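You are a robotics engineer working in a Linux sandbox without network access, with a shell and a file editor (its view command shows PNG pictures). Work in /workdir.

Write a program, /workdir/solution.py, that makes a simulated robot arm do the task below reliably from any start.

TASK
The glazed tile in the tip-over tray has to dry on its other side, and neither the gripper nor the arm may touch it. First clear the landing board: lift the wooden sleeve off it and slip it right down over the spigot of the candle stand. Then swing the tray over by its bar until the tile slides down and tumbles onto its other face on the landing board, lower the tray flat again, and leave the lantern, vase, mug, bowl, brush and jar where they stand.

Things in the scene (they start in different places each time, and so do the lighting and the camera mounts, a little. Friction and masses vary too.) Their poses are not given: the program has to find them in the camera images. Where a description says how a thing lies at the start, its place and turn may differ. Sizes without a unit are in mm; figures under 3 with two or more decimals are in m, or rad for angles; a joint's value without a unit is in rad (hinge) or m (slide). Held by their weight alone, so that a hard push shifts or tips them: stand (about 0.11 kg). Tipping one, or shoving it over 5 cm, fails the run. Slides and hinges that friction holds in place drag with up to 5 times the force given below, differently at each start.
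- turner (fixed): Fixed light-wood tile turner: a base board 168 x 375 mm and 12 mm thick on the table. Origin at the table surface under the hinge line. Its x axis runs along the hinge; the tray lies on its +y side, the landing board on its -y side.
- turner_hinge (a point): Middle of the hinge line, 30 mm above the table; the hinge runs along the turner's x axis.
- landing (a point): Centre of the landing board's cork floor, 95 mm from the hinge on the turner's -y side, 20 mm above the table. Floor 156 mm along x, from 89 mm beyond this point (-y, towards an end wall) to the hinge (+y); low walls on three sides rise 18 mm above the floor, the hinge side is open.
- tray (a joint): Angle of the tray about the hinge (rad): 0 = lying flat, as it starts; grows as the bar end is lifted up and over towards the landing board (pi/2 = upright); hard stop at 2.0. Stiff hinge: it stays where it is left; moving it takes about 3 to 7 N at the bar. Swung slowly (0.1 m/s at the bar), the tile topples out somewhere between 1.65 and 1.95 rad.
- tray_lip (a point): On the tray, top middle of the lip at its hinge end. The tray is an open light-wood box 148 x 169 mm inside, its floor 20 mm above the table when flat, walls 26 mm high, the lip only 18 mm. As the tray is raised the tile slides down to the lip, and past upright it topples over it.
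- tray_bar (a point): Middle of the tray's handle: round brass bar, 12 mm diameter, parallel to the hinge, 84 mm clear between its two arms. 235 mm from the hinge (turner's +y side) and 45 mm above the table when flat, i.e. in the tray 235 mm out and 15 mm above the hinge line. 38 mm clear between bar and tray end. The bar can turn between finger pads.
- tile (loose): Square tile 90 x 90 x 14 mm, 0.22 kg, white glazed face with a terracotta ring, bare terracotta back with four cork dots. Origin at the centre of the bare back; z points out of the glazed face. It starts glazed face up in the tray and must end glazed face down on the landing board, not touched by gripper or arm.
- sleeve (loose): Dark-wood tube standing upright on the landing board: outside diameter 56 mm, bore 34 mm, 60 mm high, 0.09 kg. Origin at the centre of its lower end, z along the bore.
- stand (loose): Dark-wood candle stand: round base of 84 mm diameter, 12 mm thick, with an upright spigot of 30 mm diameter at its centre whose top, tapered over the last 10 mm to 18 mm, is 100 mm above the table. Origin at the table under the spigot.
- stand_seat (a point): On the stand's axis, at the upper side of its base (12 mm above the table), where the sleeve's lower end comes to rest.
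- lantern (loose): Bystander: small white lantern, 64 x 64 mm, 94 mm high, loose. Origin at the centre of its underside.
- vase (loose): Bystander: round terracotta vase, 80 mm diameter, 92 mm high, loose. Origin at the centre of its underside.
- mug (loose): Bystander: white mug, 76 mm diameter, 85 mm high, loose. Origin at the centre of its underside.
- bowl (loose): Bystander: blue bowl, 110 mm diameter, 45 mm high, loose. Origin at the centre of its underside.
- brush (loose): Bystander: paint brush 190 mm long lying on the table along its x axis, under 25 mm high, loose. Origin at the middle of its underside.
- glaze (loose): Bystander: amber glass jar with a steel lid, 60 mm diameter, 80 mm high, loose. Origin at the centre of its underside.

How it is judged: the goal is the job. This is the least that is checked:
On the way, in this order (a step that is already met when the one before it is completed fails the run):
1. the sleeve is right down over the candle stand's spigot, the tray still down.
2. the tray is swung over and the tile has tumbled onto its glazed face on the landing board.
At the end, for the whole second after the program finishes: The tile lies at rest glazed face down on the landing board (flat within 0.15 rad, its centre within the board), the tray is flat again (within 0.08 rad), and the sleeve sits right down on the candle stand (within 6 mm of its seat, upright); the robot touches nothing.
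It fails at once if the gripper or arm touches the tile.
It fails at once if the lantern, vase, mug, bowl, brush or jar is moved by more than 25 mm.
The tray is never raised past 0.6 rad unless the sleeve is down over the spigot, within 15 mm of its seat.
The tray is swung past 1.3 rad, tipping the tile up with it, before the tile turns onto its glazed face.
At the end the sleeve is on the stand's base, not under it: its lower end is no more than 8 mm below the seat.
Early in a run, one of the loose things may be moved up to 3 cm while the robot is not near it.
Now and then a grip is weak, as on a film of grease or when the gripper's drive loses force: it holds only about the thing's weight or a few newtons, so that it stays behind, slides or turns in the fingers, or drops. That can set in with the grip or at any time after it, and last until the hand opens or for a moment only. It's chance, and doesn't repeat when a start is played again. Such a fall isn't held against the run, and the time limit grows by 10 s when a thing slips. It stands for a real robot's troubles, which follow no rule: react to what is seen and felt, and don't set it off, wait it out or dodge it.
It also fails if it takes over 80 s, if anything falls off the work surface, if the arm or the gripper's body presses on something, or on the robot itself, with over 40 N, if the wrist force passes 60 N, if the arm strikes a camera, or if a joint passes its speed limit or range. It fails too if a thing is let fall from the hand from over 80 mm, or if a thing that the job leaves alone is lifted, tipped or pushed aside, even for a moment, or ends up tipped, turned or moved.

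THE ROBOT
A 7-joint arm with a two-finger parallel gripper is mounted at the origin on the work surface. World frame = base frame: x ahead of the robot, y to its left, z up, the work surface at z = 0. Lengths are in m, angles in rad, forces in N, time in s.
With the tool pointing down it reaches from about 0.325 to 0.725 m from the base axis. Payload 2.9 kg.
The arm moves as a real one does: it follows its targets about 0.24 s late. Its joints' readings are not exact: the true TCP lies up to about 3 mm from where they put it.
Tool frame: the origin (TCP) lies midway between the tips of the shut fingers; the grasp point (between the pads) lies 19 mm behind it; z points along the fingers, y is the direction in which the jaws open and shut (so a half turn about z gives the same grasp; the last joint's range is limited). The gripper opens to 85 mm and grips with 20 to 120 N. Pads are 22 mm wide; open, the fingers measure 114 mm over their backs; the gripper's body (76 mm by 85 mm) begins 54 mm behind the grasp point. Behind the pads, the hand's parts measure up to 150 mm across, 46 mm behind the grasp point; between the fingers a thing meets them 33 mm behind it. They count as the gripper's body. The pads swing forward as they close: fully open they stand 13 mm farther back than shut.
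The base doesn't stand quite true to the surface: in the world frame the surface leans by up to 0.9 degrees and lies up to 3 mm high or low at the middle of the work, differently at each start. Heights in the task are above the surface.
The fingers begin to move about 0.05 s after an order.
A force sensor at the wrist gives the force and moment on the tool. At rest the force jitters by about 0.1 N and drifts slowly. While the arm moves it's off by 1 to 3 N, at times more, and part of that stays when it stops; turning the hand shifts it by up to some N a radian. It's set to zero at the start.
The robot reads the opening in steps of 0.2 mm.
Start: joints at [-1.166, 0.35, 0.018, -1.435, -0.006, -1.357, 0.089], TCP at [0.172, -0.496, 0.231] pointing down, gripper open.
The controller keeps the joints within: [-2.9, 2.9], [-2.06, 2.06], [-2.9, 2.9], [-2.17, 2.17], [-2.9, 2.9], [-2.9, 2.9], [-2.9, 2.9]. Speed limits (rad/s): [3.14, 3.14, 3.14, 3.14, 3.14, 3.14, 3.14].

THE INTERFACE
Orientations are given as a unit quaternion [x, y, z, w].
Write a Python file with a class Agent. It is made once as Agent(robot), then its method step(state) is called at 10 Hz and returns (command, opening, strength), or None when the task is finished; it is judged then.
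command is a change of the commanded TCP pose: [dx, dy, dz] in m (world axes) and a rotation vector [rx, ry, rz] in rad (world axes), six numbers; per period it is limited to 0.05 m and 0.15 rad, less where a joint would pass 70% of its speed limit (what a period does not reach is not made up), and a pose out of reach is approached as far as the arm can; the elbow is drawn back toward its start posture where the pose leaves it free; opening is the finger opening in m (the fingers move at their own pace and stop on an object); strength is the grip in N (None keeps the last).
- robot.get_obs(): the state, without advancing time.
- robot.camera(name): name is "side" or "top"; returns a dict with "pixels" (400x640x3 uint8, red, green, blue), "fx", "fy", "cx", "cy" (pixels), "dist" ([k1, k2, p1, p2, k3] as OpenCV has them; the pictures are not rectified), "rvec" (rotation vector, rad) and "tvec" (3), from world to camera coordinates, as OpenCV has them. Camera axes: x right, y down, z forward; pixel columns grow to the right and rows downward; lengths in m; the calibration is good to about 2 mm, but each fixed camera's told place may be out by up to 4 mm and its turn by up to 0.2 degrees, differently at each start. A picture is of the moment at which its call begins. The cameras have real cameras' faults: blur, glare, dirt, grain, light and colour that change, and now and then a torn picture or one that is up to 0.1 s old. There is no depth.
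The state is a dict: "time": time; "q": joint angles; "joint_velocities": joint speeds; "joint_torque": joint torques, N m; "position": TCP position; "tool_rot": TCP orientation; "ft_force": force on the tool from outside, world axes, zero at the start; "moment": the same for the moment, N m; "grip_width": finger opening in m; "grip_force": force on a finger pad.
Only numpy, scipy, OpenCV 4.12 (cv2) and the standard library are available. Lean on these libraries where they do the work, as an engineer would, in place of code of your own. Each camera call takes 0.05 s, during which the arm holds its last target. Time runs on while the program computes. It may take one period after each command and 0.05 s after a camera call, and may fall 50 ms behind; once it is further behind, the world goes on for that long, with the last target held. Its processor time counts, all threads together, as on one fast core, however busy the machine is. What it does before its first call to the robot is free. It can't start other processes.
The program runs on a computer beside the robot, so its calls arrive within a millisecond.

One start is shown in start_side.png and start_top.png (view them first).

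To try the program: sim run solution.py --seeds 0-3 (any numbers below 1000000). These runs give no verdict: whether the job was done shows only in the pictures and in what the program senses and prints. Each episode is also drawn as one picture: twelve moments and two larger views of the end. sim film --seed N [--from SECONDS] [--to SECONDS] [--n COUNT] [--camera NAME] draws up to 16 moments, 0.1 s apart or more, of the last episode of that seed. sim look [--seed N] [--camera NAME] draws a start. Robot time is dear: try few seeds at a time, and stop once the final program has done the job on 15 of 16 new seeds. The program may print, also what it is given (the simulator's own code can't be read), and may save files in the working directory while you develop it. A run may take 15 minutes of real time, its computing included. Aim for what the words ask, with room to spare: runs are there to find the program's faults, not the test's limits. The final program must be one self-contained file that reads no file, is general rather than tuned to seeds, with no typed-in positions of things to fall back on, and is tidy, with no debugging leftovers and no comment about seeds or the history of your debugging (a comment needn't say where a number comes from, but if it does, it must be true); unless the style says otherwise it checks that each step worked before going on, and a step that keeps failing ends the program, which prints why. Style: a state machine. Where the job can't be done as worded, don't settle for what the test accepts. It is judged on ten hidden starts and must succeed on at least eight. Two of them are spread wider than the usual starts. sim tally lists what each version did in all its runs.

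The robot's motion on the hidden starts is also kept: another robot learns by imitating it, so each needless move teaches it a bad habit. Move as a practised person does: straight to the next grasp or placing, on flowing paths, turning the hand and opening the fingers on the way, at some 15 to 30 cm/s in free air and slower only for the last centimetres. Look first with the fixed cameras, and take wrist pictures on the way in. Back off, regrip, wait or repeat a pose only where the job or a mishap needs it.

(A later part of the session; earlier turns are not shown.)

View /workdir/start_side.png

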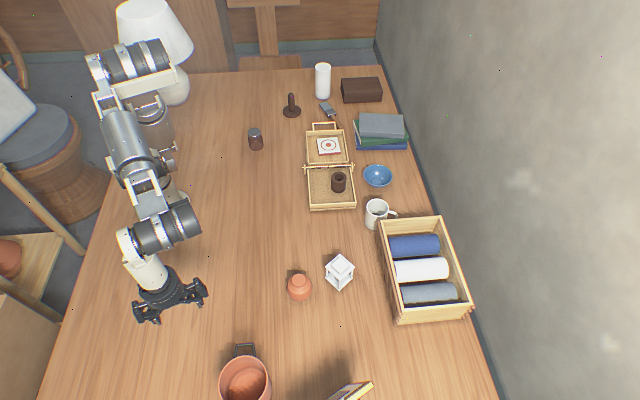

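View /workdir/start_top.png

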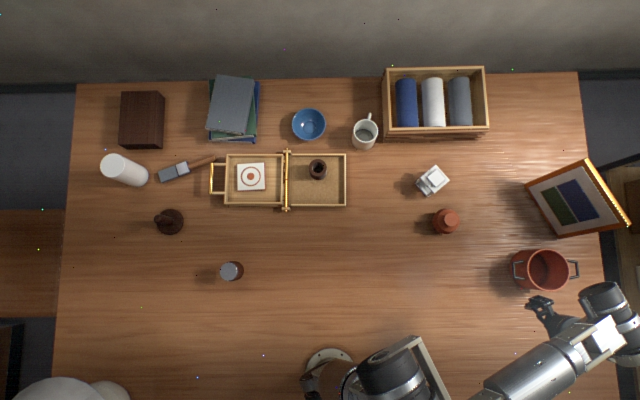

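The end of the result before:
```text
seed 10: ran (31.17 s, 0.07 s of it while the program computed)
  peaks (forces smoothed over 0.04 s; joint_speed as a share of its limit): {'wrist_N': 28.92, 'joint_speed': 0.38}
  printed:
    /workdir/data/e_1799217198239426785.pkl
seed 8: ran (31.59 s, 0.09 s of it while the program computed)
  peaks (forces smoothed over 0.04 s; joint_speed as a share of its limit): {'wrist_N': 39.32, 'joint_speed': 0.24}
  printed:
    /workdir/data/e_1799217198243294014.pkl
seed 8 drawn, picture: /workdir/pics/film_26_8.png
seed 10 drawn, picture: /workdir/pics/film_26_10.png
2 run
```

```bash
cd /workdir; mv data/e_1799217198239426785.pkl data/e10.pkl; mv data/e_1799217198243294014.pkl data/e8.pkl; python3 -c "
import pickle,numpy as np,cv2
np.set_printoptions(precision=1,suppress=True,linewidth=200)
for n in (10,8):
  L,P,I=pickle.load(open(f'data/e{n}.pkl','rb'));print(I)
  for i,l in enumerate(L):
    if (n==10 and (i%4==0 or l['tag'][:2] in('in','se','cb','cl') or l['tag'][:2]=='sw' and i%2==0)) or (n==8 and l['tag'][:2] in('in','se','cb','sw') and i%2==0): print('%.2f'%l['time'],l['tag'],l['cmd']*1e3,(l['position']-l['cmd'])*1e3,l['ft_force'],l['moment']*10,'%.1f %.0f'%(l['grip_width']*1e3,l['grip_force']))
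  T=[cv2.resize(p[2][0]['pixels'][90:330,90:530,::-1],None,fx=1,fy=1) for p in P]; S=[p[2][1]['pixels'][20:320,100:540,::-1] for p in P]
  A=[np.vstack(x) for x in zip(T,S)]; A+=[A[0]*0]*(12-len(A))
  cv2.imwrite(f'm{n}.png',np.vstack([np.hstack(A[i:i+4]) for i in (0,4,8)]))
"
```

View /workdir/m10.png

View /workdir/m8.png

View /workdir/pics/film_26_8.png

```text
(array([0.5, 0.1, 0. ]), np.float64(-0.3241592653589793), array([0.5, 0. , 0. ]), array([0.4, 0.5, 0. ]))
0.00 app [ 173.  -495.   230.7] [-0.9 -1.5  0.3] [0. 0. 0.] [ 0. -0.  0.] 85.4 0
0.68 app [ 191.7 -461.9  224.7] [-15.7 -29.6   7.3] [ 0.2 -0.7 -0.3] [-0.1  0.1  0. ] 85.0 0
1.07 app [ 229.3 -395.2  212.5] [-31.2 -55.8  11.1] [-0.6 -0.7 -0.1] [-0.1  0.   0.1] 85.0 0
1.48 app [ 278.7 -307.7  196.4] [-41.2 -73.8  14.8] [-0.2 -0.7 -0.4] [-0.1  0.1 -0. ] 85.0 0
1.88 app [ 332.6 -212.2  178.9] [-44.  -80.8  16.1] [-0.2  0.7  0.4] [-0.   0.1  0.1] 85.0 0
2.27 app [ 383.8 -121.5  162.3] [-41.4 -76.9  15.3] [ 0.1 -0.6 -0.6] [ 0.1 -0.   0.1] 85.0 0
2.67 app [425.1 -48.4 148.9] [-34.3 -59.3  14. ] [-0.4  0.1 -0.9] [ 0.2 -0.1  0. ] 85.0 0
3.08 app [449.1  -5.7 141.1] [-23.7 -33.4   8.2] [ 0.8  0.1 -0.6] [ 0.1 -0.1 -0. ] 85.0 0
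3.48 app [452.5   0.2 140. ] [-4.5 -3.2  1.9] [ 0.4  0.1 -0.1] [ 0.1 -0.1  0. ] 85.0 0
3.88 app [452.5   0.2 137.8] [-0.3 -0.9  2.7] [-0.1 -0.1  0.2] [ 0.1  0.  -0. ] 85.0 0
4.38 app [452.5   0.2 100. ] [ 3.6  0.7 33.7] [ 0.2 -0.   0.2] [-0.  -0.2 -0. ] 85.0 0
4.78 app [452.5   0.2  62.2] [ 0.5  0.9 30.4] [-0.4  0.6 -0.4] [ 0.  0. -0.] 85.0 0
5.17 app [452.5   0.2  60. ] [0.  0.1 3.7] [-0.5  0.  -0.3] [0.  0.  0.1] 85.0 0
5.47 close [452.5   0.2  60. ] [-0.7  0.3  0.3] [ 0.1 -0.1 -0.1] [-0.  0. -0.] 85.0 0
5.58 close [452.5   0.2  60. ] [-1.3  0.3 -0.2] [-0.1  0.1  0. ] [ 0. -0. -0.] 79.4 0
5.67 close [452.5   0.2  60. ] [-2.   0.3 -0.6] [-0.3  0.  -0. ] [-0.   0.   0.1] 65.8 0
5.78 close [452.5   0.2  60. ] [-1.3  0.3 -0.2] [0.7 0.5 3.2] [-0.6  0.2  0.1] 55.2 43
5.88 close [452.5   0.2  60. ] [-1.3  0.3 -0.1] [-0.3  0.2  3.5] [0.3 0.3 0.1] 55.2 42
5.97 close [452.5   0.2  60. ] [-1.3  0.3 -0.1] [-0.4  0.   2.8] [0.1 0.1 0.1] 55.2 42
6.08 close [452.5   0.2  60. ] [-1.3  0.3 -0.1] [-0.4  0.   2.1] [0.1 0.  0. ] 55.2 42
6.17 close [452.5   0.2  60. ] [-1.3  0.3 -0.1] [-0.4 -0.1  1.4] [-0.1 -0.   0.1] 55.2 42
6.47 carry [452.5   0.2  72.6] [ -0.8   0.5 -12.7] [-0.  -0.1 -1.2] [ 0.1 -0.1 -0. ] 55.2 42
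6.88 carry [452.5   0.2 134.1] [ -0.2   0.4 -51.1] [ 0.   0.1 -1. ] [ 0. -0. -0.] 55.2 42
7.28 carry [452.4   2.3 160. ] [  0.7  -1.6 -20.4] [ 0.1 -1.1 -1.1] [ 0.1 -0.   0.1] 55.2 42
7.67 carry [449.4  47.1 159.5] [  2.3 -39.   -0.7] [ 0.5 -0.6 -1. ] [-0.1 -0.   0. ] 55.2 42
8.07 carry [443.8 133.3 158.5] [  5.1 -70.8   1.3] [ 0.7  0.1 -0.8] [-0.1 -0.3 -0. ] 55.2 42
8.47 carry [436.9 239.  157.4] [  6.2 -86.1   4.5] [ 0.5 -0.6 -0.6] [-0.1  0.1 -0.1] 55.2 42
8.88 carry [430.1 341.9 156.2] [  5.3 -83.1   4.8] [-0.7  0.4 -1.5] [-0.   0.1  0.1] 55.2 42
9.28 carry [425.  419.8 155.3] [  2.7 -61.9   4.9] [-0.5 -0.2 -1.7] [0.2 0.  0. ] 55.2 42
9.68 carry [423.  450.8 155. ] [ -1.3 -22.1   4.4] [-0.1  0.7 -1.4] [ 0.4  0.2 -0. ] 55.2 42
10.07 carry [423.  450.8 155. ] [-1.2  0.5  0.8] [-0.4 -0.2 -1.3] [0.2 0.1 0.1] 55.2 42
10.28 ins [423.  450.8 151. ] [ 0.7 -0.2  4.6] [-0.2 -0.1 -1. ] [0.1 0.1 0. ] 55.2 42
10.47 ins [423.  450.8 147. ] [0.3 0.1 8.3] [-0.  -0.  -1.1] [ 0.1 -0.   0. ] 55.2 42
10.57 ins [423.  450.8 143. ] [-0.  -0.1 11.5] [-0.  -0.1 -1.3] [0.1 0.1 0. ] 55.2 42
10.68 ins [423.  450.8 139. ] [ 0.6  0.7 14. ] [-0.4 -0.3 -1.4] [0. 0. 0.] 55.2 42
10.78 ins [423.  450.8 135. ] [ 1.4  1.9 15.4] [-0.2 -0.  -0.3] [0.2 0.  0. ] 55.2 42
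10.88 ins [423.  450.8 131. ] [ 0.8  1.5 14.8] [-0.7 -0.1 -1.4] [-0.   0.2  0.1] 55.2 42
10.97 seat [423.  450.8 131. ] [ 0.5  1.6 11.1] [-1.2  1.8  7. ] [ 0.9  3.2 -0.2] 55.2 43
11.07 seat [423.  450.8 131. ] [ 0.1  2.9 10.4] [-3.3  2.3 17.9] [ 1.4  6.1 -0.6] 55.2 44
11.18 seat [423.  450.8 131. ] [-0.2  4.1  9.7] [-4.6  2.6 24.1] [ 0.5  9.4 -0.9] 55.2 44
11.28 seat [423.  450.8 131. ] [-0.4  5.   9.2] [-5.1  2.9 25.7] [ 0.7  9.8 -0.8] 55.2 45
11.38 seat [423.  450.8 131. ] [-0.4  5.5  8.8] [-5.2  3.8 26.1] [ 2.4 10.1 -0.9] 55.2 45
11.47 seat [423.  450.8 131. ] [-0.5  5.7  8.6] [-5.1  4.  27.3] [ 2.6  9.8 -0.9] 55.2 45
11.68 seat [423.  450.8 131. ] [-0.1  4.3  4.6] [-0.5  1.2 -0.7] [0.7 0.1 0.1] 61.2 0
11.78 seat [423.  450.8 131. ] [ 0.8 -0.7  1.2] [0.5 0.4 0.3] [ 0.  -0.3 -0.1] 69.9 0
11.88 seat [423.  450.8 131. ] [ 1.9 -1.7  0.5] [ 0.  -0.2  0.2] [-0.  -0.1  0. ] 69.9 0
11.97 seat [423.  450.8 131. ] [ 1.4 -1.3  0.2] [ 0.2 -0.2 -0.1] [-0.  -0.1 -0. ] 69.9 0
12.28 tobar [423.  450.8 147. ] [ -2.1   1.4 -16.1] [ 0.2 -0.8 -0.1] [-0.1 -0.1  0. ] 69.9 0
12.68 tobar [436.6 438.8 149.6] [-14.2  12.3  -5.1] [ 0.4 -0.3 -0.4] [-0.   0.1 -0.1] 49.5 0
13.07 tobar [482.8 397.9 148.4] [-39.8  34.9   0.6] [ 0.4  0.8 -0.3] [ 0.1  0.2 -0.1] 40.0 0
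13.47 tobar [536.  350.9 147. ] [-44.5  40.4   6.2] [ 0.8 -1.1  0. ] [0.  0.  0.1] 40.0 0
13.88 tobar [568.5 322.2 146.1] [-26.8  24.5   5.8] [ 0.3 -0.2 -0.8] [-0.1 -0.   0.1] 40.0 0
14.38 tobar [570.1 320.8 133.6] [ 1.5 -5.4 15.6] [-0.5 -0.3 -0. ] [0.2 0.1 0.2] 40.0 0
14.78 tobar [570.1 320.8  92.1] [ 0.4  4.1 36.2] [-0.1 -0.1 -0.8] [-0.1 -0.   0.2] 40.0 0
15.18 tobar [570.1 320.8  47.1] [ 0.1  1.  37.2] [ 0.1 -0.6  0.1] [0.1 0.1 0.2] 40.0 0
15.57 tobar [570.1 320.8  26.1] [-0.1  0.6 17.1] [ 0.5 -0.8 -0.2] [0.2 0.  0.3] 40.0 0
15.97 tobar [570.1 320.8  26.1] [-0.1  0.5  1.5] [-0.2 -0.7  0.1] [ 0.1 -0.   0.2] 40.0 0
16.18 cbar [570.1 320.8  26.1] [-0.5  0.3  0.3] [ 0.  -0.8 -0.1] [ 0.2 -0.   0.2] 40.0 0
16.27 cbar [570.1 320.8  26.1] [-0.7  0.1 -0. ] [ 0.  -0.6 -0.1] [ 0.2 -0.   0.2] 34.0 0
16.38 cbar [570.1 320.8  26.1] [-1.  -0.  -0.3] [ 0.1 -0.6 -0.1] [0.2 0.  0.3] 19.2 0
16.48 cbar [570.1 320.8  26.1] [ 0.   3.4 -0.1] [6.2 8.1 0.9] [14.6 -9.6  0.3] 10.2 64
16.57 cbar [570.1 320.8  26.1] [ 0.   3.4 -0.1] [ 7.5  6.3 -1.9] [ 11.6 -12.3   0.2] 10.2 64
16.68 cbar [570.1 320.8  26.1] [ 0.   3.4 -0.1] [ 7.2  6.1 -1.2] [ 11.3 -11.8   0.2] 10.2 64
16.77 cbar [570.1 320.8  26.1] [ 0.   3.4 -0.1] [ 7.2  6.  -1.2] [ 11.2 -11.8   0.2] 10.2 64
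16.88 cbar [570.1 320.8  26.1] [ 0.   3.4 -0.1] [ 7.1  6.  -1.1] [ 11.2 -11.7   0.2] 10.2 64
16.98 cbar [570.1 320.8  26.1] [ 0.   3.4 -0.1] [ 7.1  5.9 -1.1] [ 11.1 -11.6   0.2] 10.2 64
17.07 cbar [570.1 320.8  26.1] [ 0.   3.4 -0.1] [ 7.1  5.9 -0.9] [ 11.1 -11.6   0.1] 10.2 64
17.18 sw0.00 [570.2 321.   26.1] [-0.   3.2 -0.1] [ 6.9  5.9 -0.9] [ 11.  -11.5   0.2] 10.2 64
17.48 sw0.09 [569.6 319.3  46.9] [  0.5   4.8 -20.9] [ 6.6  5.3 -1.8] [ 10.1 -10.7   0.3] 10.2 64
17.68 sw0.18 [568.5 315.9  67.6] [  1.6   8.1 -39. ] [ 9.7  6.9 -8.2] [ 14.  -18.2   0.2] 10.2 63
17.88 sw0.27 [566.7 310.7  87.8] [  2.9  11.5 -42.4] [11.4  5.5 -9.1] [ 16.  -21.    0.2] 10.2 63
18.07 sw0.35 [564.4 303.7 107.5] [  4.4  14.9 -42.2] [11.9  4.9 -9. ] [ 16.2 -22.6   0.2] 10.2 62
18.27 sw0.44 [561.5 295.1 126.5] [  5.8  18.1 -40.9] [12.1  5.3 -8.4] [ 16.2 -22.9   0.3] 10.2 62
18.48 sw0.53 [558.  284.9 144.7] [  7.2  21.3 -39.2] [11.8  5.5 -6.5] [ 17.3 -23.6   0.3] 10.2 61
18.68 sw0.62 [554.1 273.1 161.7] [  8.5  24.2 -36.8] [10.1  4.8 -6.2] [ 15.7 -21.1   0.3] 10.2 60
18.88 sw0.71 [549.6 259.8 177.5] [  9.9  27.  -33.8] [ 9.   4.5 -9. ] [ 12.7 -16.2   0.3] 10.2 59
19.07 sw0.80 [544.7 245.2 192. ] [ 11.2  29.9 -31.1] [ 8.8  4.4 -6.6] [ 14.2 -17.4   0.2] 10.2 59
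19.27 sw0.89 [539.4 229.5 205.1] [ 12.4  32.6 -28.1] [ 9.6  4.8 -5.7] [ 15.1 -18.4   0.2] 10.2 59
19.57 sw0.97 [533.8 212.7 216.7] [ 12.8  32.3 -22.4] [10.5  5.1 -3.4] [ 16.7 -20.1   0.2] 10.2 59
19.77 sw1.06 [527.9 195.1 226.7] [ 14.5  36.7 -21.1] [10.4  5.9 -2. ] [ 17.5 -20.4   0.2] 10.2 59
19.98 sw1.15 [521.7 176.7 235.2] [ 15.7  39.2 -18.1] [10.4  5.2  1.3] [ 20.5 -21.    0.3] 10.2 59
20.18 sw1.24 [515.3 157.6 242. ] [ 16.6  40.9 -14.6] [10.7  7.   3. ] [ 21.5 -21.1   0.3] 10.2 59
20.38 sw1.33 [508.7 138.1 247. ] [ 17.4  42.2 -10.8] [11.3  7.4  2.7] [ 20.5 -20.5   0.4] 10.2 58
20.57 sw1.42 [502.  118.1 250.2] [18.  43.1 -6.9] [9.7 7.1 4.9] [ 20.2 -19.6   0.4] 10.2 58
20.77 sw1.51 [495.2  98.  251.7] [18.4 43.5 -3.1] [9.8 6.5 8.3] [ 20.9 -18.1   0.5] 10.2 59
21.07 sw1.60 [488.4  77.7 251.4] [15.6 34.5  1. ] [10.2  5.   9.2] [ 16.4 -20.8   0.5] 10.0 60
21.27 sw1.68 [481.7  57.6 248.9] [16.9 38.2  3.4] [11.6  3.4  6.4] [ 14.1 -24.4   0.5] 10.0 60
21.48 sw1.77 [475.   37.8 244.3] [17.3 38.9  6.2] [13.2  3.6  3.5] [ 13.4 -24.7   0.3] 10.0 61
21.68 sw1.86 [468.5  18.4 237.8] [17.2 38.1  9.6] [11.4  2.6  2.9] [ 12.4 -22.9   0.3] 10.0 60
21.88 sw1.95 [462.2  -0.4 229.6] [16.8 36.9 13. ] [10.   0.4  5. ] [ 11.4 -21.    0.3] 10.0 59
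22.07 sw1.95 [462.2  -0.5 229.9] [10.  16.5  5.5] [9.9 1.  5.4] [  4.2 -17.6   0.4] 10.0 60
22.27 sw1.95 [462.2  -0.5 229.9] [6.8 6.9 1.1] [12.1  0.9  2.3] [  7.  -22.2   0.2] 10.0 60
22.48 sw1.95 [462.2  -0.5 229.8] [ 6.   4.6 -0. ] [12.5  1.6  0.9] [  9.  -23.7   0.3] 10.0 60
22.68 sw1.95 [462.2  -0.4 229.7] [ 5.6  3.5 -0.4] [13.   2.5 -0.8] [ 10.8 -24.7   0.4] 10.0 59
22.88 sw1.95 [462.2  -0.3 229.5] [ 5.5  3.1 -0.4] [12.9  2.  -0.3] [ 10.  -24.6   0.4] 10.0 59
23.18 sw1.90 [465.7  10.1 234.3] [ 2.  -7.3 -5.1] [12.6  1.6  0.5] [  9.1 -24.2   0.2] 10.0 60
23.38 sw1.80 [472.9  31.4 242.4] [ -5.1 -28.6 -13.2] [ 9.6 -1.4  0.6] [  3.6 -19.5   1.4] 10.0 60
23.57 sw1.70 [480.3  53.6 247.4] [ -9.1 -40.  -13. ] [ 12.9  -3.9 -11.3] [ -4.6 -22.8   2.6] 10.0 58
23.77 sw1.60 [487.9  76.  250.2] [-11.7 -47.6  -9.8] [  7.9  -4.9 -11.4] [-10.4 -12.9   3.4] 10.0 59
23.98 sw1.50 [495.4  98.5 250.9] [-13.8 -53.7  -5.2] [ 2.4 -9.2 -5.8] [-19.8  -2.5   4.4] 10.0 59
24.18 sw1.41 [503. 121. 250.] [-14.5 -55.8   0.3] [-4.5 -8.7 12.2] [-21.6  12.6   3.9] 10.0 61
24.38 sw1.31 [510.5 143.4 247.3] [-14.2 -54.3   4.9] [-8.  -6.8 17.6] [-16.4  17.9   3.5] 10.0 63
24.57 sw1.21 [518.  165.6 242.3] [-13.5 -51.8   9. ] [-8.7 -3.5 19. ] [-11.9  18.5   3.1] 10.0 64
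24.77 sw1.11 [525.2 187.2 234.9] [-12.8 -48.6  12.8] [-4.9 -2.9 16. ] [-10.9  12.9   2.5] 10.0 64
24.98 sw1.01 [532.2 208.1 225. ] [-12.4 -46.5  16.5] [-3.6 -2.4 13.8] [-10.    9.6   2.2] 10.0 65
25.27 sw0.91 [538.9 227.8 212.9] [ -9.7 -36.9  16.6] [-1.  -2.8 10.1] [-10.4   4.7   1.9] 10.0 66
25.48 sw0.81 [545.1 246.3 198.7] [-11.1 -40.2  22.6] [-2.4 -2.6 11.2] [-9.2  6.6  1.9] 10.0 66
25.68 sw0.71 [550.8 263.4 182.5] [-10.8 -38.4  26.3] [-2.  -1.9  8.9] [-9.4  5.6  1.5] 10.0 67
25.88 sw0.61 [556.  278.8 164.6] [-10.2 -35.5  29.2] [-0.9 -2.1  7.7] [-9.8  5.4  1.3] 10.0 68
26.07 sw0.51 [560.6 292.4 145.1] [ -9.5 -32.2  31.7] [-1.  -1.2  8. ] [-10.    5.4   1.1] 10.0 69
26.27 sw0.42 [564.5 304.1 124.2] [ -8.7 -28.6  33.9] [-2.4 -2.6  6.2] [-10.4   5.6   1. ] 10.0 70
26.48 sw0.32 [567.7 313.7 102.1] [ -7.8 -24.9  35.9] [-2.3 -2.7  6. ] [-10.5   6.    0.9] 10.0 71
26.68 sw0.22 [570.2 321.1  79.2] [ -6.9 -21.1  37.5] [-1.6 -2.4  6.3] [-10.8   6.2   0.7] 10.0 72
26.88 sw0.12 [572.  326.3  55.6] [ -5.9 -17.1  38.7] [-2.2 -3.2  5.2] [-11.5   6.8   0.6] 10.0 73
27.07 sw0.02 [572.9 329.1  31.5] [ -4.9 -12.9  40.3] [-5.7 -5.6  4.9] [-16.6  13.    0.7] 10.0 74
27.27 sw0.02 [572.8 328.7  31.5] [-3.5 -7.6 17.2] [-6.4 -5.   4.8] [-16.9  14.3   1.4] 10.0 76
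27.48 sw0.02 [572.6 328.3  31.5] [-3.  -5.5  4.5] [-6.7 -5.   5.4] [-16.4  14.6   1.3] 10.0 76
27.68 end [572.6 328.2  31.4] [-2.9 -5.1  1.5] [-7.  -5.2  5.6] [-16.3  14.7   1.3] 10.0 76
28.07 end [572.6 328.2  31.4] [-1.   2.   0.2] [ 0.1 -0.7 -0.1] [ 0.2 -0.   0.2] 40.0 0
28.48 end [572.6 328.2  67.5] [ -1.7  -0.2 -35.8] [ 0.4 -0.5 -0. ] [ 0.2 -0.1  0.2] 40.0 0
28.88 end [572.6 328.2 129.5] [  0.1  -0.3 -51.1] [ 0.6 -0.3  0.1] [0.2 0.  0.3] 40.0 0
29.27 end [572.6 328.2 151.4] [  0.1   0.8 -16.7] [-1.1 -0.5  0.1] [ 0.1 -0.   0.1] 40.0 0
29.68 end [572.6 328.2 151.4] [-0.3  0.4 -0.9] [-0.1 -0.6 -0.3] [ 0.1 -0.   0.2] 40.0 0
(array([0.5, 0.1, 0. ]), np.float64(-0.20943951023931956), array([ 0.5, -0. ,  0. ]), array([ 0.6, -0.3,  0. ]))
9.39 ins [ 572.  -258.4  147. ] [-0.2  1.1 10.9] [ 0.1  0.2 -1.1] [ 0.1  0.  -0. ] 53.9 42
9.59 ins [ 572.  -258.4  139. ] [ 0.8  0.5 17.2] [ 0.2  0.6 -0.4] [-0.  -0.3  0. ] 53.9 42
9.79 ins [ 572.  -258.4  131. ] [ 0.5  0.5 17.1] [ 0.2  0.2 -0.7] [0.2 0.  0. ] 53.9 42
9.99 seat [ 572.  -258.4  127. ] [ 0.1  0.  14.9] [-2.5  1.3 13.8] [2.9 2.1 0.1] 53.9 44
10.19 seat [ 572.  -258.4  127. ] [ 0.2 -1.9 14.5] [-7.7  4.8 33.8] [11.  10.1  1.1] 53.9 46
10.39 seat [ 572.  -258.4  127. ] [ 1.1 -2.5 14.4] [-7.1  5.2 36. ] [11.3  9.1  1. ] 53.9 46
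10.69 seat [ 572.  -258.4  127. ] [ 2.2 -1.   8.8] [-0.4 -2.1  0.3] [-2.9  0.6  0.2] 59.7 0
10.89 seat [ 572.  -258.4  127. ] [-0.   0.9  3.2] [-0.1  0.1 -0.1] [-0.1  0.1 -0. ] 69.9 0
16.59 cbar [523.4 286.9  26.1] [-0.9  0.4  2.7] [1.1 0.  0.3] [ 0.1  0.  -0.2] 40.0 0
16.79 cbar [523.4 286.9  26.1] [-1.1  1.   1.8] [ 3.3  6.7 -1.1] [ 5.5 -1.  -0.2] 19.2 0
16.99 cbar [523.4 286.9  26.1] [-0.4  4.6  2.2] [ 4.9  6.3 -1.6] [10.7 -6.2 -0.1] 10.0 63
17.19 cbar [523.4 286.9  26.1] [-0.4  4.6  2.2] [ 4.7  6.2 -1.4] [10.5 -6.1 -0.1] 10.0 63
17.39 cbar [523.4 286.9  26.1] [-0.4  4.6  2.2] [ 4.6  6.  -1.3] [10.4 -5.8 -0.1] 10.0 63
17.59 sw0.00 [523.4 287.1  26.1] [-0.5  4.4  2.2] [ 4.5  6.  -1.2] [10.1 -5.6 -0.1] 10.0 63
17.89 sw0.09 [523.  285.2  46.9] [ -0.1   6.2 -18.6] [ 4.2  5.6 -2.4] [ 9.3 -5.3 -0.1] 10.0 63
18.09 sw0.18 [522.2 281.6  67.5] [  0.6   9.6 -35.7] [ 8.2  7.9 -7.7] [ 14.1 -12.5  -0.2] 10.0 62
18.29 sw0.27 [521.1 276.1  87.7] [  1.5  13.3 -38.8] [ 8.9  6.7 -8.6] [ 17.3 -14.4  -0.2] 10.0 62
18.49 sw0.35 [519.5 268.8 107.3] [  2.4  16.9 -38.5] [ 9.   5.8 -7.7] [ 17.1 -16.1  -0.2] 10.0 61
18.69 sw0.44 [517.6 259.9 126.3] [  3.3  20.4 -37.3] [ 9.8  6.5 -7.7] [ 17.8 -16.3  -0.2] 10.0 61
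18.89 sw0.53 [515.4 249.3 144.3] [  4.2  23.9 -35.7] [10.1  6.9 -7.9] [ 18.8 -16.5  -0.3] 10.0 60
19.09 sw0.62 [512.8 237.1 161.3] [  5.1  27.2 -33.7] [ 9.2  6.9 -6.8] [ 19.9 -16.7  -0.3] 10.0 59
19.29 sw0.71 [509.9 223.6 177.2] [  5.8  29.9 -31. ] [ 9.4  8.2 -3.4] [ 15.6 -14.2  -0.1] 10.0 60
19.49 sw0.80 [506.8 208.7 191.8] [  6.6  33.1 -29. ] [ 9.1  8.9 -3.9] [ 22.1 -15.7  -0.2] 10.0 60
19.69 sw0.89 [503.3 192.6 205. ] [  7.4  35.9 -26.1] [ 7.3  9.9 -4.4] [ 19.9 -12.6  -0.3] 10.0 59
19.99 sw0.97 [499.6 175.3 216.5] [  7.5  35.5 -19.9] [ 4.7  7.5 -4.8] [19.3 -8.1 -0.3] 10.0 59
20.19 sw1.06 [495.8 157.  226.4] [  8.7  40.4 -18.6] [ 5.1  9.1 -4.9] [20.4 -7.3 -0.5] 10.0 58
20.39 sw1.15 [491.7 138.  234.7] [  9.5  43.3 -15.5] [ 3.9  7.9 -0.2] [24.  -7.  -0.5] 10.0 59
20.59 sw1.24 [487.5 118.4 241.4] [ 10.2  45.5 -12. ] [4.1 9.6 1.7] [25.8 -5.9 -0.6] 9.9 59
20.79 sw1.33 [483.3  98.3 246.4] [10.8 47.2 -8.2] [ 2.8 11.4  5.3] [28.  -3.9 -0.7] 9.9 59
20.99 sw1.42 [478.9  77.8 249.9] [11.2 48.2 -4.4] [ 1.2 11.3  7.9] [28.7 -1.6 -0.7] 9.9 58
21.19 sw1.51 [474.5  57.  251.5] [11.4 48.5 -0.5] [ 0.2 11.2 12.6] [29.   1.2 -0.6] 9.9 59
21.49 sw1.60 [470.1  36.1 251.4] [ 9.7 39.1  3.5] [-2.1  8.9 13.5] [24.8  4.2 -0.5] 9.9 60
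21.69 sw1.68 [465.6  15.3 249.2] [10.7 43.4  5.7] [ 0.4  9.2 10.6] [22.1 -1.  -0.5] 9.9 60
21.89 sw1.77 [461.3  -5.3 244.9] [10.7 43.3  8.4] [1.  7.6 7.8] [20.5 -2.8 -0.3] 9.9 61
22.09 sw1.86 [457.  -25.4 238.5] [10.6 42.5 11.1] [1.8 6.8 4.5] [20.  -3.6 -0.2] 9.9 61
22.29 sw1.95 [452.9 -44.8 230.2] [10.5 41.6 13.9] [2.3 6.4 2.9] [20.4 -4.3 -0.2] 9.9 62
22.49 sw1.95 [452.9 -44.8 230.2] [ 6.  20.4  6.6] [3.4 7.2 2.9] [11.5 -3.5 -0.1] 9.9 62
22.69 sw1.95 [452.9 -44.7 230. ] [ 3.9 10.2  2.3] [ 3.8  6.  -0.6] [15.3 -5.7 -0.2] 9.9 62
22.89 sw1.95 [452.9 -44.6 229.8] [3.2 7.  1.1] [ 4.5  6.8 -1.6] [18.  -7.2 -0.1] 9.9 61
23.09 sw1.95 [452.9 -44.5 229.5] [3.  6.1 0.9] [ 4.8  6.9 -1.6] [17.9 -8.  -0.1] 9.9 61
23.29 sw1.95 [453.  -44.4 229.3] [3.  6.  1.1] [ 4.5  6.4 -0.4] [16.7 -7.4 -0.1] 9.9 62
23.59 sw1.90 [455.2 -33.7 234.1] [ 0.7 -4.7 -3.7] [4.1 5.6 1. ] [15.4 -6.7 -0.1] 9.9 62
23.79 sw1.80 [459.9 -11.6 241.9] [ -4.  -26.6 -11.4] [ 5.4 -0.4 -6.8] [ 4.7 -8.1 -0.1] 9.9 61
23.99 sw1.70 [464.8  11.2 247.2] [ -7.  -40.4 -12.4] [ 8.9 -2.6 -8.5] [ -1.1 -15.4   1.3] 9.9 61
24.19 sw1.60 [469.7  34.3 250. ] [ -8.3 -46.3  -8.5] [  7.3  -3.9 -12.3] [ -8.5 -11.8   1.4] 9.9 60
24.39 sw1.50 [474.6  57.5 250.1] [ -9.4 -51.1  -3. ] [  7.7  -3.9 -16.6] [-14.1 -11.1   2.3] 9.9 60
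24.59 sw1.41 [479.5  80.6 248.4] [-10.3 -55.2   2.9] [ 3.3 -7.2 -5.1] [-19.9  -1.5   2.8] 9.9 61
24.79 sw1.31 [484.4 103.4 245.1] [-10.6 -56.7   8.9] [-5.5 -7.9 11.3] [-21.   12.8   2.4] 9.9 62
24.99 sw1.21 [489.2 126.1 240.1] [-10.2 -54.7  13.4] [-7.7 -3.9 19.7] [-15.5  19.9   2. ] 9.9 64
25.19 sw1.11 [493.9 148.3 232.8] [ -9.9 -52.5  17.6] [-6.4 -2.8 19.4] [-12.1  15.7   1.8] 9.9 65
25.39 sw1.01 [498.4 169.7 223.3] [ -9.5 -49.8  21.4] [-3.7 -1.2 17.6] [-9.9 13.1  1.5] 9.9 65
25.69 sw0.91 [502.8 189.9 211.4] [ -7.1 -37.4  21.1] [-0.8 -1.7 12.5] [-10.5   6.2   0.4] 9.9 66
25.89 sw0.81 [506.8 209.  197.3] [ -8.  -40.9  27.1] [-2.2 -0.7 12. ] [-9.4  7.9  0.5] 9.9 67
26.09 sw0.71 [510.5 226.5 181.3] [ -7.8 -38.8  30.8] [-1.5 -0.7 10.2] [-9.7  6.5  0. ] 9.9 67
26.29 sw0.61 [513.9 242.3 163.5] [ -7.3 -35.6  33.7] [-1.3 -1.6  8.9] [-10.    5.7  -0.3] 9.9 68
26.49 sw0.51 [516.9 256.3 144.2] [ -6.7 -32.   36.3] [-0.3 -0.1  8. ] [-10.2   5.3  -0.3] 9.9 69
26.69 sw0.42 [519.4 268.3 123.4] [ -6.1 -28.3  38.6] [-0.5 -0.4  8. ] [-10.5   5.   -0.3] 9.9 70
26.89 sw0.32 [521.5 278.2 101.6] [ -5.5 -24.5  40.6] [-1.5 -0.4  7.1] [-9.8  5.9 -0.3] 9.9 72
27.09 sw0.22 [523.1 285.8  78.8] [ -4.8 -20.5  42.7] [-3.1 -3.6  6.1] [-13.4   9.5  -0.3] 9.9 72
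27.29 sw0.12 [524.2 291.   55.3] [ -4.1 -16.1  44.7] [-5.2 -4.2  4.3] [-17.5  13.4   0.1] 9.9 73
27.49 sw0.02 [524.8 293.8  31.4] [ -3.3 -11.3  45.5] [-5.2 -3.   6. ] [-15.7  13.2  -0. ] 9.9 75
27.69 sw0.02 [524.8 293.5  31.4] [-2.3 -5.8 22.1] [-4.5 -3.3  6. ] [-15.7  11.3  -0.2] 9.9 76
27.89 sw0.02 [524.7 293.3  31.3] [-1.9 -3.7  9.5] [-4.9 -3.5  6.1] [-15.3  11.3  -0.3] 9.9 77
```

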